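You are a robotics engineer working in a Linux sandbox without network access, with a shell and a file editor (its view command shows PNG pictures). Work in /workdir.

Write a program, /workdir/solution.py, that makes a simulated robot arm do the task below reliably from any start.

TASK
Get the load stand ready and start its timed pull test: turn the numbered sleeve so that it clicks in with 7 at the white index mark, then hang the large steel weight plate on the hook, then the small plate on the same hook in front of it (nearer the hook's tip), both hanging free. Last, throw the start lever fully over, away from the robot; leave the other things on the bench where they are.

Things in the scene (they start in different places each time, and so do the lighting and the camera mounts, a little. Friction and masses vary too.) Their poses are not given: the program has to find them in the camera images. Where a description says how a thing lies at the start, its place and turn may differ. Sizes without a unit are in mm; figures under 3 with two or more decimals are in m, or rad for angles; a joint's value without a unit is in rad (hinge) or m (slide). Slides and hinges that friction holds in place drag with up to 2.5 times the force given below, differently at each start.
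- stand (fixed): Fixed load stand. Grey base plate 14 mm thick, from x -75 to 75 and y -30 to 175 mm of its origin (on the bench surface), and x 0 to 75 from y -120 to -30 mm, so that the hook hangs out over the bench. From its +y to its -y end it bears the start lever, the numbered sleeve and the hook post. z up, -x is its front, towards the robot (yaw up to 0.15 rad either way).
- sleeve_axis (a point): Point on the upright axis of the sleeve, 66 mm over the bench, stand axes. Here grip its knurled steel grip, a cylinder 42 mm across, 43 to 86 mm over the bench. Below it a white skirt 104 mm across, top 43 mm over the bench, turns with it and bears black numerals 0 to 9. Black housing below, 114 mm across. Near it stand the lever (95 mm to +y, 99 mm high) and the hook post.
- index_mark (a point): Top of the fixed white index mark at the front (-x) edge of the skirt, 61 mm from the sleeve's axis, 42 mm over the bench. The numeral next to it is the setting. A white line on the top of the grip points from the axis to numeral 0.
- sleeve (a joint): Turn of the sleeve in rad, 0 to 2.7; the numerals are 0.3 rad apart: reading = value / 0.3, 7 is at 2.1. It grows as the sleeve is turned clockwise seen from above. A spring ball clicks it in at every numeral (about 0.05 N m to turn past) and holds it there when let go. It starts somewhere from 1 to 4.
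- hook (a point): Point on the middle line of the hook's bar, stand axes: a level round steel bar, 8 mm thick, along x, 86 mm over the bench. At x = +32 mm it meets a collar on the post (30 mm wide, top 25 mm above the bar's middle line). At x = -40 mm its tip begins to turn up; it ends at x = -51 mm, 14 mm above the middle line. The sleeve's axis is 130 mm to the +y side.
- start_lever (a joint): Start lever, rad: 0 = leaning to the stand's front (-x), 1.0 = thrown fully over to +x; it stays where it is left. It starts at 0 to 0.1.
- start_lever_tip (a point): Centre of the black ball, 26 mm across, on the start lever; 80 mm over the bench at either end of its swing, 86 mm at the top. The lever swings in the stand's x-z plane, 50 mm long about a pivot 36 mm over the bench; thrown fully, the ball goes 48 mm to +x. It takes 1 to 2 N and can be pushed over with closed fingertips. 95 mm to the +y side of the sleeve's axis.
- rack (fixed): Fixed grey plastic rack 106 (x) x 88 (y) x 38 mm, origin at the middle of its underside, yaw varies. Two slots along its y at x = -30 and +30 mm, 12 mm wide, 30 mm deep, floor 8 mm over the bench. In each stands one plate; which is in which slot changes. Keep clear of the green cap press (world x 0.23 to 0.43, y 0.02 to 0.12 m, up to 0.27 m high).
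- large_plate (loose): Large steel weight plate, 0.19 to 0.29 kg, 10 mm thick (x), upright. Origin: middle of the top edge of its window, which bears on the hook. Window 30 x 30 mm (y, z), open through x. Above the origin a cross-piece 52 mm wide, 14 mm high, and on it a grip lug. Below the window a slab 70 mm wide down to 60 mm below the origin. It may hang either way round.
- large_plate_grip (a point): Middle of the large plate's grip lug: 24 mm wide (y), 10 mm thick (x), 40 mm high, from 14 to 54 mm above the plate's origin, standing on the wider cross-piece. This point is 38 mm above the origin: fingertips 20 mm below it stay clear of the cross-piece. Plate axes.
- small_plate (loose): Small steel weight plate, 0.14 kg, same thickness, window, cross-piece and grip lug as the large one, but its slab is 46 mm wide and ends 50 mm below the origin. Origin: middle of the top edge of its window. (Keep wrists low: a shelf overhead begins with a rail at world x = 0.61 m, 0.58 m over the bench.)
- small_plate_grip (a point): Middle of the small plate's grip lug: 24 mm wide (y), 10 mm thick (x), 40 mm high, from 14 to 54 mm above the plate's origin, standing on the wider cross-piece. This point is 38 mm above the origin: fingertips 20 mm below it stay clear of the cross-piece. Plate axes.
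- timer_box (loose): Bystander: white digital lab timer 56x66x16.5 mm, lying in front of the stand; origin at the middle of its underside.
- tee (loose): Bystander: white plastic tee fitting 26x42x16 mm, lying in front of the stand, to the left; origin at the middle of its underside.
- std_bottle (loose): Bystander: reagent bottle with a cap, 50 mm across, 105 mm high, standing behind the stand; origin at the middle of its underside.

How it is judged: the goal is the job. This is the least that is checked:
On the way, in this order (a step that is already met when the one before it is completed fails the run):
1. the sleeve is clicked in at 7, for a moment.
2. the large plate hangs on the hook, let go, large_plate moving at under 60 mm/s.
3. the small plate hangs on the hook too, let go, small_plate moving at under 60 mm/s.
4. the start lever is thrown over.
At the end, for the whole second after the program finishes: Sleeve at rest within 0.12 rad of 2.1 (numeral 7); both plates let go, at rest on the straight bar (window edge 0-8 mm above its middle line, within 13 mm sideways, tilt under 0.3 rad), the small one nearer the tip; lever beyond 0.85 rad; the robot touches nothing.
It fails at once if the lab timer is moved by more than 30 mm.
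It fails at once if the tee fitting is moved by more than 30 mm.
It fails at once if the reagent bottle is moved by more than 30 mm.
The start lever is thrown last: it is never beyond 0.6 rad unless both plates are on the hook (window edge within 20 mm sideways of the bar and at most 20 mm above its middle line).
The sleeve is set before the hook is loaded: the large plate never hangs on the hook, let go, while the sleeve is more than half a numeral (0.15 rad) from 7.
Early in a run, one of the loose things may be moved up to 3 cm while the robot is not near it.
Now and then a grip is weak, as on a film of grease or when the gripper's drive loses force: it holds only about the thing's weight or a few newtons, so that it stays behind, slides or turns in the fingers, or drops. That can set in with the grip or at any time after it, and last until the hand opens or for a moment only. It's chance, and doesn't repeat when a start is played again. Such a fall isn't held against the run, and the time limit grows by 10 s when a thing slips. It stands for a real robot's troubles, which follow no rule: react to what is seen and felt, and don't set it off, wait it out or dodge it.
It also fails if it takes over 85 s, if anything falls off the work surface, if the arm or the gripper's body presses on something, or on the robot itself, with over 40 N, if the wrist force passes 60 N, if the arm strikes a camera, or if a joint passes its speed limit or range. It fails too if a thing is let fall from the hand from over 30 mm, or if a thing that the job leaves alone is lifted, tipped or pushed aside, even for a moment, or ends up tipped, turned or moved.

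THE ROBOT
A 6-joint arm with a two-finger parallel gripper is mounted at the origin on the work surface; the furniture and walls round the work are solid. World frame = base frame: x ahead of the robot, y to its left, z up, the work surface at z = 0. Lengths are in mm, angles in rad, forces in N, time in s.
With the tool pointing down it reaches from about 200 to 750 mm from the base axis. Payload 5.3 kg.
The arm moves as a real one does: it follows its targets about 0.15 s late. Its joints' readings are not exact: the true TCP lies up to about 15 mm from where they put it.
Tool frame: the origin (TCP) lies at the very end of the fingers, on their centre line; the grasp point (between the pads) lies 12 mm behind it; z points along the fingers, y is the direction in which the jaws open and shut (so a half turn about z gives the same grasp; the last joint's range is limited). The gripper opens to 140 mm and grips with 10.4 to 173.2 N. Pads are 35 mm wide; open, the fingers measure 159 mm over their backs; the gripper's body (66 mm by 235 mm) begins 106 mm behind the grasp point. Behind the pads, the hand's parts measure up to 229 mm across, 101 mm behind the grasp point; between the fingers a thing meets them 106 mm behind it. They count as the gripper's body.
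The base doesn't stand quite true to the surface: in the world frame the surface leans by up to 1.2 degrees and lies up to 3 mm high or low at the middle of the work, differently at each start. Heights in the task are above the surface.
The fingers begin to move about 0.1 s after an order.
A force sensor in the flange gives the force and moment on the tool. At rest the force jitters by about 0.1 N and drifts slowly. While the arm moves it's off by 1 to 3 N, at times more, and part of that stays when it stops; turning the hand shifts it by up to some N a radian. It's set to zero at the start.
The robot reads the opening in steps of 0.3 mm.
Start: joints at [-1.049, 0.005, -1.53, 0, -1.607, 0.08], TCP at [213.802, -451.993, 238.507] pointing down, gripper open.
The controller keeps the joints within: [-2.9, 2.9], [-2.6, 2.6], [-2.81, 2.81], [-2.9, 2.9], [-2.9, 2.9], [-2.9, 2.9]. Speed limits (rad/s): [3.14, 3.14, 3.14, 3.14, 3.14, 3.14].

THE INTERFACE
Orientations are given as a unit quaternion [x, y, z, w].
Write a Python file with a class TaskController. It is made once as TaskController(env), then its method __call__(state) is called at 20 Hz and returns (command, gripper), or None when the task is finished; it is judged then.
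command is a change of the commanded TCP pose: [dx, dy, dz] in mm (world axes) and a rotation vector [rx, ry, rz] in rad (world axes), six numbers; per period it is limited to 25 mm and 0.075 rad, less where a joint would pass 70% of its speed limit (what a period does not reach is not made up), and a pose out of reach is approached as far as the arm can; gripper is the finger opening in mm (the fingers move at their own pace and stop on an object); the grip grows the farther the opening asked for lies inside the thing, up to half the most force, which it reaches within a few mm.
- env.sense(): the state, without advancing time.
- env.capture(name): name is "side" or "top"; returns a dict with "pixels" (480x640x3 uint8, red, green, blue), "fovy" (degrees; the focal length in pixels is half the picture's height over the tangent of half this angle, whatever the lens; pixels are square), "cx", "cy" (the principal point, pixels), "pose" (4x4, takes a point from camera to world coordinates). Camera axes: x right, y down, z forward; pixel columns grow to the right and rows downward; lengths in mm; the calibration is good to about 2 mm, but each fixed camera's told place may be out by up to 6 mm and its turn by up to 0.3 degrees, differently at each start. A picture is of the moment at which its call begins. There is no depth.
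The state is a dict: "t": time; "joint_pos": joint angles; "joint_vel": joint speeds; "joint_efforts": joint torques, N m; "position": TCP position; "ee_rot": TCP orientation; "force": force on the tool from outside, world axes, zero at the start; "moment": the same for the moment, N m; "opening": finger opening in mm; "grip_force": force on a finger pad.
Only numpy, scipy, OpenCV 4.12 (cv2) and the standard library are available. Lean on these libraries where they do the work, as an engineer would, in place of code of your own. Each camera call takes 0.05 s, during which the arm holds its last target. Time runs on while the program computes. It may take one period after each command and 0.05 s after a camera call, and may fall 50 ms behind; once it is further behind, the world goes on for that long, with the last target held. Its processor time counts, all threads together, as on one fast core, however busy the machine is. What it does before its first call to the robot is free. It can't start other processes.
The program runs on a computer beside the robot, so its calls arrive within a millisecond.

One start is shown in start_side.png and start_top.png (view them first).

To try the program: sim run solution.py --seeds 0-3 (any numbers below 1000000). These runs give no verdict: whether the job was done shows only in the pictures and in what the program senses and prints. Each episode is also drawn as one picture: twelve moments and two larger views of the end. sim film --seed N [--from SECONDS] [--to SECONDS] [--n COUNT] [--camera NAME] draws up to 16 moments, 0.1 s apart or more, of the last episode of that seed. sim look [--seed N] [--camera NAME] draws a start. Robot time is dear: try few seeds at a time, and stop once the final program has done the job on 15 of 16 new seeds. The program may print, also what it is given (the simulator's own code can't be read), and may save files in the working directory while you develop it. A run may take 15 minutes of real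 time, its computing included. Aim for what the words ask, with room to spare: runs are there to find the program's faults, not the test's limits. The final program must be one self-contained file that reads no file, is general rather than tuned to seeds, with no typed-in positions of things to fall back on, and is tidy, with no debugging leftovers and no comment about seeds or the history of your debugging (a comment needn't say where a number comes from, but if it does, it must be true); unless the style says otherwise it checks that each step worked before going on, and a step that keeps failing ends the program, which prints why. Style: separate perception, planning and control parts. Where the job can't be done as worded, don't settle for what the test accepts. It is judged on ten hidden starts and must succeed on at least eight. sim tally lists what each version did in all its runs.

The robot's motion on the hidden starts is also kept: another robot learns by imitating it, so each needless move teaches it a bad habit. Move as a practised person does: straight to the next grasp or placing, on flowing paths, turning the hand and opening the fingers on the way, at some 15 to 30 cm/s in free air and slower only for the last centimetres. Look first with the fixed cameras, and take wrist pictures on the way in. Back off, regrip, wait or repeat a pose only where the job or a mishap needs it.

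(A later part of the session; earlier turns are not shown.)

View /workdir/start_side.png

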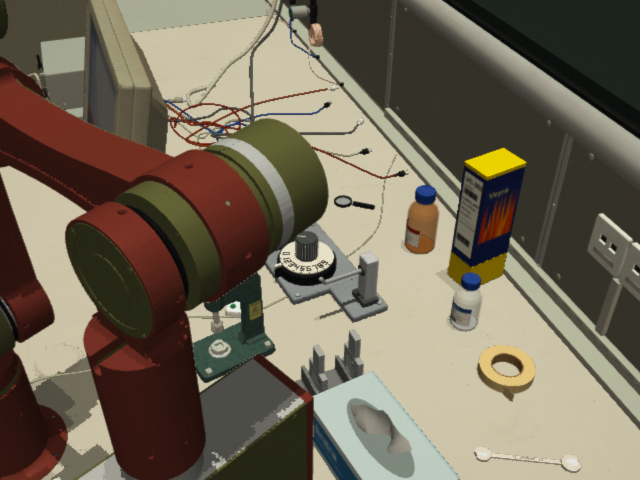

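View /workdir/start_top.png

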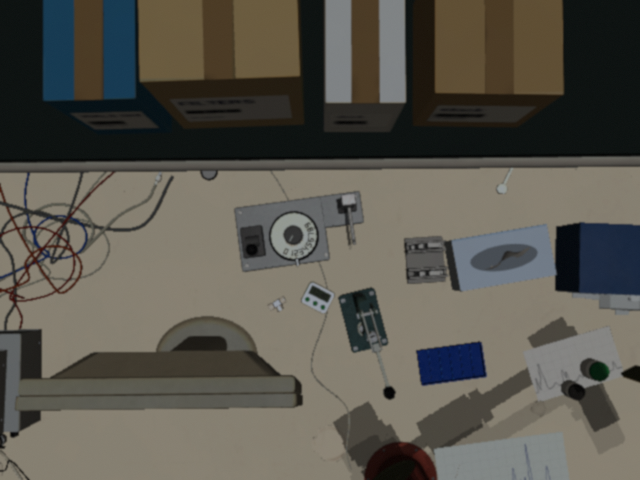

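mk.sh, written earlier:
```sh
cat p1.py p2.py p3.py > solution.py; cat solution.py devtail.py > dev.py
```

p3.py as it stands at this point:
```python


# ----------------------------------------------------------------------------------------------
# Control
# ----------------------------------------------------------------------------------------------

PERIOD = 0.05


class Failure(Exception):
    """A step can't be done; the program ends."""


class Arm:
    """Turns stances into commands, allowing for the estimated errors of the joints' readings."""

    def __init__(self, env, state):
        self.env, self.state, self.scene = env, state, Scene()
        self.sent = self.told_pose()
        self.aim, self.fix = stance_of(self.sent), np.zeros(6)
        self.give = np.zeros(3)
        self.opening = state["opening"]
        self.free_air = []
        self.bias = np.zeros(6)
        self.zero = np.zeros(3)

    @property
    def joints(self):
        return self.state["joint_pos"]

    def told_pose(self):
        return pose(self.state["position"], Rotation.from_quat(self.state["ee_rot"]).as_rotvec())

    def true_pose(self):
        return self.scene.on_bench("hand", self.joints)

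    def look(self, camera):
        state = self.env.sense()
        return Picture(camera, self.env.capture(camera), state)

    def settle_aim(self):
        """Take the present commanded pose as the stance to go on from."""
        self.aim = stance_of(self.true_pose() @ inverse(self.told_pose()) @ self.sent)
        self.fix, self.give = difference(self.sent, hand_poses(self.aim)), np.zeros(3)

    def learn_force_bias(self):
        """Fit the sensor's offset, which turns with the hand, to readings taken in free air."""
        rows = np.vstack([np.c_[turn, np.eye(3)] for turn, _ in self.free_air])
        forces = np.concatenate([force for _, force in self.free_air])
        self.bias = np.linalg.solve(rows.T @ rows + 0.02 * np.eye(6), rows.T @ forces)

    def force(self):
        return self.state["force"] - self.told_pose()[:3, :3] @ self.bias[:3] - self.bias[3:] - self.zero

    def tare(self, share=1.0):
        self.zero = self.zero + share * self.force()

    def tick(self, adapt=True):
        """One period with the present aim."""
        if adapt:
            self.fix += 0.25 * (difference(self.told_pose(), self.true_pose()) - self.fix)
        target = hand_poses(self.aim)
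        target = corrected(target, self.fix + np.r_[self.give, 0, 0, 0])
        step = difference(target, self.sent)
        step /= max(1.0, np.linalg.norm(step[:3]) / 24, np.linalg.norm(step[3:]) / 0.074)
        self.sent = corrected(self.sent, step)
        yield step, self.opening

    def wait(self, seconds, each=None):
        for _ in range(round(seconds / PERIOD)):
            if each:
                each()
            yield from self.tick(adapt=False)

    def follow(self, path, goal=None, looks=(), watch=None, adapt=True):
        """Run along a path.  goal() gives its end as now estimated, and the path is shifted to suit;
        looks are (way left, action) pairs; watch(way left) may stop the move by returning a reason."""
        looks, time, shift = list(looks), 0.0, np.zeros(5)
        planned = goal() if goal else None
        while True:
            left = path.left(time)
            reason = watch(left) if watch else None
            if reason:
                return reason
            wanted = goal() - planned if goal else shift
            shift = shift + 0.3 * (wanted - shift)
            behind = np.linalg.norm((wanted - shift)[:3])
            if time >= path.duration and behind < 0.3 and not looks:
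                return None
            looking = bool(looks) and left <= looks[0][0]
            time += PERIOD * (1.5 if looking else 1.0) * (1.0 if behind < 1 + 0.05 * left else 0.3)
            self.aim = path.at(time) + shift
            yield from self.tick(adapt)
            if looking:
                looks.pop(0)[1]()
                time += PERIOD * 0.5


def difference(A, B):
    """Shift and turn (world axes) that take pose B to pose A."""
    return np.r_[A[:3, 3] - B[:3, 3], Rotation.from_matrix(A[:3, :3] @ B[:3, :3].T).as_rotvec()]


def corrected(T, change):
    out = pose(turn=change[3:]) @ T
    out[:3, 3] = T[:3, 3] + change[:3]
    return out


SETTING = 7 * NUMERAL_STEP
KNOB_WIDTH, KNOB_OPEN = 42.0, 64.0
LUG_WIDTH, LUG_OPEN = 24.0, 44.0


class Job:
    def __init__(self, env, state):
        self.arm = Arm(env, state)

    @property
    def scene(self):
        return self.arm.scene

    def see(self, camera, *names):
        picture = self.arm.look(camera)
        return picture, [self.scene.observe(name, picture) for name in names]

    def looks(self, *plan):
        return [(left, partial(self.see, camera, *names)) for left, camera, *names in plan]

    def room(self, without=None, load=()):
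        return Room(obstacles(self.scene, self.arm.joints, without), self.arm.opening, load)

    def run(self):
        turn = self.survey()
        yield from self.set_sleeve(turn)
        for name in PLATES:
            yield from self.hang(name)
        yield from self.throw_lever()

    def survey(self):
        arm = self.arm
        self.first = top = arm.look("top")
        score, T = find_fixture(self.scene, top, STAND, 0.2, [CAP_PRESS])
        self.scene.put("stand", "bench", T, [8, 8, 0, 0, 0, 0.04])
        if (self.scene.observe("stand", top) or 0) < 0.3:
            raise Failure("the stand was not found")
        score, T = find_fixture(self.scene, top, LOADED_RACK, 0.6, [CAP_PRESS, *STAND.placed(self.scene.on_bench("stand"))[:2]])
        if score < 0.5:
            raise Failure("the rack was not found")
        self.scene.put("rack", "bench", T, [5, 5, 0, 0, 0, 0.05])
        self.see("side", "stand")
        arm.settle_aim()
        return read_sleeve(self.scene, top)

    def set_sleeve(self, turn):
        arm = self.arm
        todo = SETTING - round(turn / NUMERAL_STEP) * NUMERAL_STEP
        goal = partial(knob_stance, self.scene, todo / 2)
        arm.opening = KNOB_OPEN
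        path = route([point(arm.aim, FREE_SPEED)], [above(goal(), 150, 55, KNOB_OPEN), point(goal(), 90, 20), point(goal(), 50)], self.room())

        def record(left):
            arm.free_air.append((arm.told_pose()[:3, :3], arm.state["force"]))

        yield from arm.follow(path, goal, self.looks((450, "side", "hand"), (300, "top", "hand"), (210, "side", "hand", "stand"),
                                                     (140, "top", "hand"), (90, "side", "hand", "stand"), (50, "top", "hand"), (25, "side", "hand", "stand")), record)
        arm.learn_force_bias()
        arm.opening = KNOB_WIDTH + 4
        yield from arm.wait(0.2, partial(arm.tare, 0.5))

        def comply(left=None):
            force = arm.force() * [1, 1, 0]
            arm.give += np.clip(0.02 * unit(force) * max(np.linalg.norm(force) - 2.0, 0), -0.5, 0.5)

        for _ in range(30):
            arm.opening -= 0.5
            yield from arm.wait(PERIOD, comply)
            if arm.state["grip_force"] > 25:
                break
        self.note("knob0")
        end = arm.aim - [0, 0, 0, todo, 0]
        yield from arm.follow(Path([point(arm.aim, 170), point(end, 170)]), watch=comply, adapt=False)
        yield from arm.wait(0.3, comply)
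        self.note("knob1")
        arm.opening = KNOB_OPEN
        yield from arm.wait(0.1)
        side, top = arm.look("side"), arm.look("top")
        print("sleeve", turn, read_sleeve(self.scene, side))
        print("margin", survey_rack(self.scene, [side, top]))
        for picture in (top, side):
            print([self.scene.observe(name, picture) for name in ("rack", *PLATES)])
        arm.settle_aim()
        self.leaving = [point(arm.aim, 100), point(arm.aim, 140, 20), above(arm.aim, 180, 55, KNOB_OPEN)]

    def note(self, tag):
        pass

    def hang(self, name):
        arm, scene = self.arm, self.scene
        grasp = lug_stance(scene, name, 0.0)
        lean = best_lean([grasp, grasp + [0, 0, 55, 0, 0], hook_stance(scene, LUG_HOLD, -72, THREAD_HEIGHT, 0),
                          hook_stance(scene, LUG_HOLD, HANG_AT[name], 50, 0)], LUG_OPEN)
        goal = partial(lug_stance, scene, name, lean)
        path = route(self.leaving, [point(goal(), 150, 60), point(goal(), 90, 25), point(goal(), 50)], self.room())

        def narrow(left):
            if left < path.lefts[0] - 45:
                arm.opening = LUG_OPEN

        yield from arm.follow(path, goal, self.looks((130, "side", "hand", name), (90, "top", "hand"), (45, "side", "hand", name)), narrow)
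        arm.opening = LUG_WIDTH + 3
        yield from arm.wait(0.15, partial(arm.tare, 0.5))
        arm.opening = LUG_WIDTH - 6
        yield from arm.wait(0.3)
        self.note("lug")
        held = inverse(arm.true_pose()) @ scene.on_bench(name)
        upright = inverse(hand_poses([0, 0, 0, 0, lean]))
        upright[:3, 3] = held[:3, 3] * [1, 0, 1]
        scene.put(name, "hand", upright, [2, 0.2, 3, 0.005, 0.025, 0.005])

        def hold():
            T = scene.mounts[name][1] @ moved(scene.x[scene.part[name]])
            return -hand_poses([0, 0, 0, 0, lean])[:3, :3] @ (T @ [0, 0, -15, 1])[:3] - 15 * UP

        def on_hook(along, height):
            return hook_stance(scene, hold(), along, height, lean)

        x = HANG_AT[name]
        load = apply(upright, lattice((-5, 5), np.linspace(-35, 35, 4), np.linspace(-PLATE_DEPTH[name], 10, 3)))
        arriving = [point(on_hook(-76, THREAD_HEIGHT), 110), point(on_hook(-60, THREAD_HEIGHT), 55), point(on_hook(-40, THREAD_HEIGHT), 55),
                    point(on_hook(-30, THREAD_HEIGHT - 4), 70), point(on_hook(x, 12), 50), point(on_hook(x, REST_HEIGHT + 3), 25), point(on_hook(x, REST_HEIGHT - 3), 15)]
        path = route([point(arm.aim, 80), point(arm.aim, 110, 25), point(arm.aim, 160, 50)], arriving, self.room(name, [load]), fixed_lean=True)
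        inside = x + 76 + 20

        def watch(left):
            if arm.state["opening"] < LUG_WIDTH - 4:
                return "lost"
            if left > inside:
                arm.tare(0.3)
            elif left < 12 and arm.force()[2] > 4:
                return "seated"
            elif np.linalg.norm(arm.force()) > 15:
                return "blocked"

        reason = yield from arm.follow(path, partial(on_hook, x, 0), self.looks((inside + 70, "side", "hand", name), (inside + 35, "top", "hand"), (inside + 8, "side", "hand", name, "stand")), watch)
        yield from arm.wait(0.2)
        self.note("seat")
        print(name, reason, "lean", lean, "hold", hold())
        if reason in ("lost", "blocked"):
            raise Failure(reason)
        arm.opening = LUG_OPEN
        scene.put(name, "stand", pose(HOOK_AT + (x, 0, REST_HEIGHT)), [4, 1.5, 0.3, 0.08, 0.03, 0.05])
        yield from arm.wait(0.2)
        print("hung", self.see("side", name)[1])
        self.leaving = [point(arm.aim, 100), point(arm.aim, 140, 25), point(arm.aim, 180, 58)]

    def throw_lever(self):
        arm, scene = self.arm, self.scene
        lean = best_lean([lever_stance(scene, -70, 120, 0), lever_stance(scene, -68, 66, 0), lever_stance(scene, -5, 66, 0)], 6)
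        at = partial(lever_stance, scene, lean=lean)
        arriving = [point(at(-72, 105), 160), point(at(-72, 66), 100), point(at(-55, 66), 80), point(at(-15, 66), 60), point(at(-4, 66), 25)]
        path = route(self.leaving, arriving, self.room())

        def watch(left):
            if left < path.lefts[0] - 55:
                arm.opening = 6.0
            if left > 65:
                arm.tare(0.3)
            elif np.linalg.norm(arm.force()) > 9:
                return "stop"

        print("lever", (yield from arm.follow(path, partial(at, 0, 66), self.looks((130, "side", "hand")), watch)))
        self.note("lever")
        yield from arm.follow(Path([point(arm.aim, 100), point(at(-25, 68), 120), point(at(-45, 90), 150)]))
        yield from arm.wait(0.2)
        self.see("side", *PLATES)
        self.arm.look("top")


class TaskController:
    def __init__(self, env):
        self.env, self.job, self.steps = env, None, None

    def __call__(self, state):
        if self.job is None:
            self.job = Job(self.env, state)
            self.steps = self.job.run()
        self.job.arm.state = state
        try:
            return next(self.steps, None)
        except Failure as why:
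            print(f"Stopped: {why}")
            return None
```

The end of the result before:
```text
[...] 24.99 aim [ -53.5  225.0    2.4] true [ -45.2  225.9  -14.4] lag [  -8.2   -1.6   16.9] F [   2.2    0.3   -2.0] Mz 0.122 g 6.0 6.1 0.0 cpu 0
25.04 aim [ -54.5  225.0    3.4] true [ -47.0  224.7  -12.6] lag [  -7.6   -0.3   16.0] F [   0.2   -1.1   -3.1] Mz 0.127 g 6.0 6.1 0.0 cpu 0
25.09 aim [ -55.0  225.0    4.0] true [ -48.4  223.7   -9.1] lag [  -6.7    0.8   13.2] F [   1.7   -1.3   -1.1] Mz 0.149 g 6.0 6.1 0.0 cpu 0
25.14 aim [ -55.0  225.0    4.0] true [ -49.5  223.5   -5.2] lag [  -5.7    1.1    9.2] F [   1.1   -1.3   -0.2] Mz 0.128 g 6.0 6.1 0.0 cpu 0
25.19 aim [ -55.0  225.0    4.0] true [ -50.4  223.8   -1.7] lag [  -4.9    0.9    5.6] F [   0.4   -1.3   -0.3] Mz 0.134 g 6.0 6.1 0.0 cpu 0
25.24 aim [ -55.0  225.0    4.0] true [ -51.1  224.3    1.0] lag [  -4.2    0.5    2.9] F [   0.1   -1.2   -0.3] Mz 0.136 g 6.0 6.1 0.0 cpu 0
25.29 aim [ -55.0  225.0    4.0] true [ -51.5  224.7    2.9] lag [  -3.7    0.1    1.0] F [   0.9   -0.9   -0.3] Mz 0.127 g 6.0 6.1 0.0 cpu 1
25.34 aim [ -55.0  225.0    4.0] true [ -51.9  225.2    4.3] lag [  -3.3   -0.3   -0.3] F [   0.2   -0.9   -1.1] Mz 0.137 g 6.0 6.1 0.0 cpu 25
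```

```bash
cd /workdir; python3 - <<'E'
s=open('p3.py').read()
s=s.replace('''            force = arm.force() * [1, 1, 0]
            arm.give += np.clip(0.02 * unit(force) * max(np.linalg.norm(force) - 2.0, 0), -0.5, 0.5)''','''            force = arm.force()
            arm.give += np.clip(0.015 * unit(force) * max(np.linalg.norm(force) - 6.0, 0), -0.5, 0.5)''')
s=s.replace('''        for _ in range(30):
            arm.opening -= 0.5
            yield from arm.wait(PERIOD, comply)
            if arm.state["grip_force"] > 25:
                break
''','''        for arm.opening in KNOB_WIDTH + np.array([1, -0.5, -2, -2, -2]):
            yield from arm.wait(PERIOD, comply)
''').replace("arm.opening = KNOB_WIDTH + 4","arm.opening = KNOB_WIDTH + 3")
s=s.replace("REST_HEIGHT - 3), 15)","REST_HEIGHT - 1), 20)")
s=s.replace("arm.opening = 6.0","arm.opening = 0.0").replace("> 9:","> 20:").replace("at(-4, 66), 25","at(26 - (30.7 - 14 * np.sin(lean)) / np.cos(lean), 66), 30")
s=s.replace('''        self.note("lever")''','''        yield from arm.wait(0.15)
        self.note("lever")''')
s=s.replace('''            raise Failure(reason)''','''            arm.look("side");arm.look("top");yield from arm.wait(1.0);arm.look("side");arm.look("top")
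            raise Failure(reason)''')
s=s.replace('''        self.arm.look("top")
''','''        print("end sleeve", read_sleeve(scene, arm.look("side")))
        arm.look("top")
''')
open('p3.py','w').write(s)
E
sh mk.sh; sim run dev.py --seeds 2,5,7,10
```

```text
seed 2: ran (27.41 s, 0.31 s of it while the program computed)
  peaks (forces smoothed over 0.04 s; joint_speed as a share of its limit): {'wrist_N': 7.78, 'joint_speed': 0.35}
  printed:
    knob0 t=6.0 [  1.75  -0.55 -10.76] F [1.64 1.22 0.34] grip 41.5 41.3 40.0 give [0. 0. 0.]
    knob1 t=7.8 [ -0.01  -1.76 -10.8 ] F [-5.03 -4.17 -0.76] grip 50.0 41.0 40.0 give [-0.04 -0.04  0.  ]
    sleeve 0.8901179185171081 2.059488517353309
    margin 0.2999277
    [0.5991175469556167, 0.6418850433691254, 0.5567631611509766]
    [0.5034630515965289, 0.48724083398160106, 0.5891230169918407]
    lug t=11.6 [ -41.41 -264.53   88.64] F [-0.44 -0.97  1.2 ] grip 86.6 23.4 18.0 give [0. 0. 0.]
    seat t=15.1 [12.94  0.41 27.65] F [-1.05  1.14  0.23] grip 86.6 23.4 18.0 give [0. 0. 0.]
    large None lean 0.25999999999999973 hold [-0.51 -0.02 20.92]
    hung [0.5993384522270566]
    lug t=18.2 [  14.47 -287.26   78.79] F [ 0.39 -0.58  1.37] grip 86.5 23.4 18.0 give [0. 0. 0.]
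    seat t=21.5 [-17.07   0.83  26.12] F [-0.07  0.91  0.84] grip 86.5 23.4 18.0 give [0. 0. 0.]
    small None lean 0.39999999999999963 hold [-0.4  -0.02 19.3 ]
    hung [0.5076532094504705]
    lever None
    lever t=25.2 [-16.41 139.5   65.83] F [-7.3  -1.17  0.18] grip 3.7 0.6 0.0 give [0. 0. 0.]
    end sleeve 2.076941809873252
    LOG r26581_604 stand [636.94 210.72   0.03] rack [631.03 -64.64  -0.34]
seed 5: ran (29.98 s, 0.33 s of it while the program computed)
  peaks (forces smoothed over 0.04 s; joint_speed as a share of its limit): {'wrist_N': 7.67, 'joint_speed': 0.35}
  printed:
    knob0 t=6.1 [ -0.     0.26 -11.23] F [-0.41  2.68  1.93] grip 41.8 41.3 40.0 give [0. 0. 0.]
    knob1 t=7.6 [  0.15   0.02 -11.24] F [-2.36 -4.81  3.69] grip 49.3 41.0 40.0 give [-0.03 -0.06  0.04]
    sleeve 1.2042771838760873 2.076941809873252
    margin 0.21322298
    [0.37892290372858595, 0.36090409528926637, 0.5448041157619113]
    [0.20665742939114398, 0.46608255536333193, 0.4457424902714162]
    lug t=11.9 [  60.16 -397.87   88.63] F [-0.77  0.65  0.09] grip 86.1 23.4 18.0 give [0. 0. 0.]
    seat t=16.6 [12.69  1.37 27.4 ] F [0.87 0.41 0.52] grip 86.1 23.4 18.0 give [0. 0. 0.]
    large None lean 0.03999999999999987 hold [-0.81 -0.01 20.7 ]
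    hung [0.584563147290311]
    lug t=20.2 [   1.1  -405.35   78.59] F [-0.66 -0.12  2.5 ] grip 86.6 23.4 18.0 give [0. 0. 0.]
    seat t=24.2 [-17.26   0.41  27.41] F [-0.12 -0.02 -1.29] grip 86.6 23.4 18.0 give [0. 0. 0.]
    small None lean -1.1102230246251565e-16 hold [-0.57 -0.   21.4 ]
    hung [0.5480011221943859]
    lever None
    lever t=27.7 [-17.05 140.35  65.73] F [-2.72 -0.19 -1.79] grip 1.4 0.6 0.0 give [0. 0. 0.]
    end sleeve 2.076941809873252
    LOG r26573_606 stand [512.97 335.81  -0.08] rack [510.39 -62.97   0.08]
seed 7: ran (28.67 s, 0.32 s of it while the program computed)
  peaks (forces smoothed over 0.04 s; joint_speed as a share of its limit): {'wrist_N': 27.13, 'joint_speed': 0.35}
  printed:
    knob0 t=5.7 [  0.46  -0.09 -11.23] F [-5.92  3.84  4.86] grip 43.5 41.3 40.0 give [-0.04  0.04  0.02]
    knob1 t=7.8 [ -0.63  -1.21 -11.37] F [-6.68 -9.93 21.57] grip 51.8 41.3 40.0 give [-1.73 -2.39  3.71]
    sleeve 0.5934119456780721 None
    margin 0.0860858
    [0.4327490457435991, 0.5070183926403667, 0.3539666452123186]
    [0.23056731343279704, 0.3952297340676175, 0.49185844981055904]
    lug t=11.7 [  21.97 -286.66   88.74] F [ 0.68 -1.75  1.63] grip 86.6 23.4 18.0 give [0. 0. 0.]
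    seat t=16.1 [14.03  0.15 26.24] F [0.34 0.64 1.49] grip 86.6 23.4 18.0 give [0. 0. 0.]
    large None lean 0.03999999999999987 hold [ 0.21 -0.01 19.81]
    hung [0.4464949934665743]
    lug t=19.1 [ -36.27 -270.82   78.7 ] F [-0.51 -0.2   0.95] grip 86.5 23.4 18.0 give [0. 0. 0.]
    seat t=22.9 [-17.     0.37  26.81] F [-0.36 -0.01  0.4 ] grip 86.5 23.4 18.0 give [0. 0. 0.]
    small None lean -0.10000000000000006 hold [-0.67 -0.02 20.71]
    hung [0.3679706301064134]
    lever None
    lever t=26.4 [-18.43 140.37  65.46] F [-8.    0.46 -0.35] grip 4.0 0.6 0.0 give [0. 0. 0.]
    end sleeve None
    LOG r26575_607 stand [499.43 210.32   0.11] rack [522.33 -64.7   -0.18]
seed 10: ran (25.03 s, 0.33 s of it while the program computed)
  peaks (forces smoothed over 0.04 s; joint_speed as a share of its limit): {'wrist_N': 23.23, 'joint_speed': 0.35}
  printed:
    knob0 t=5.9 [  0.67  -1.3  -10.84] F [ 2.53 -1.19 -1.02] grip 43.1 41.3 40.0 give [0. 0. 0.]
    knob1 t=7.4 [ -1.3   -2.58 -10.87] F [-10.51 -17.92   4.84] grip 51.9 41.3 40.0 give [-1.06 -2.8  -0.08]
    sleeve 1.2042771838760873 2.0943951023931953
    margin 0.105650425
    [0.37583633102101716, 0.4225445672311765, 0.4770632774160211]
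    [0.4367594009790687, 0.4098719057418366, 0.47618208001497997]
    lug t=10.7 [-108.96 -104.64   88.6 ] F [0.11 1.02 1.04] grip 86.5 23.4 18.0 give [0. 0. 0.]
    seat t=13.6 [13.21  0.31 25.42] F [-0.41  0.6   0.73] grip 86.5 23.4 18.0 give [0. 0. 0.]
    large None lean 0.29999999999999977 hold [-0.53 -0.01 18.31]
    hung [0.3990993843361206]
    lug t=16.6 [-166.13  -86.23   78.78] F [0.58 1.09 1.56] grip 86.5 23.4 18.0 give [0. 0. 0.]
    seat t=19.2 [-16.12   0.26  25.65] F [-2.59 -0.51  9.9 ] grip 86.5 23.4 18.0 give [0. 0. 0.]
    small None lean 0.1999999999999998 hold [-0.3  -0.02 17.78]
    hung [0.4786837834060802]
    lever None
    lever t=22.8 [-16.84 139.69  66.12] F [-12.4   -1.57   4.5 ] grip 5.9 0.6 0.0 give [0. 0. 0.]
    end sleeve 2.0943951023931953
    LOG r26569_609 stand [654.36 171.59   0.02] rack [518.81  75.37  -0.3 ]
seed 2 drawn, picture: /workdir/pics/film_18_2.png
seed 5 drawn, picture: /workdir/pics/film_18_5.png
seed 7 drawn, picture: /workdir/pics/film_18_7.png
seed 10 drawn, picture: /workdir/pics/film_18_10.png
4 run
```

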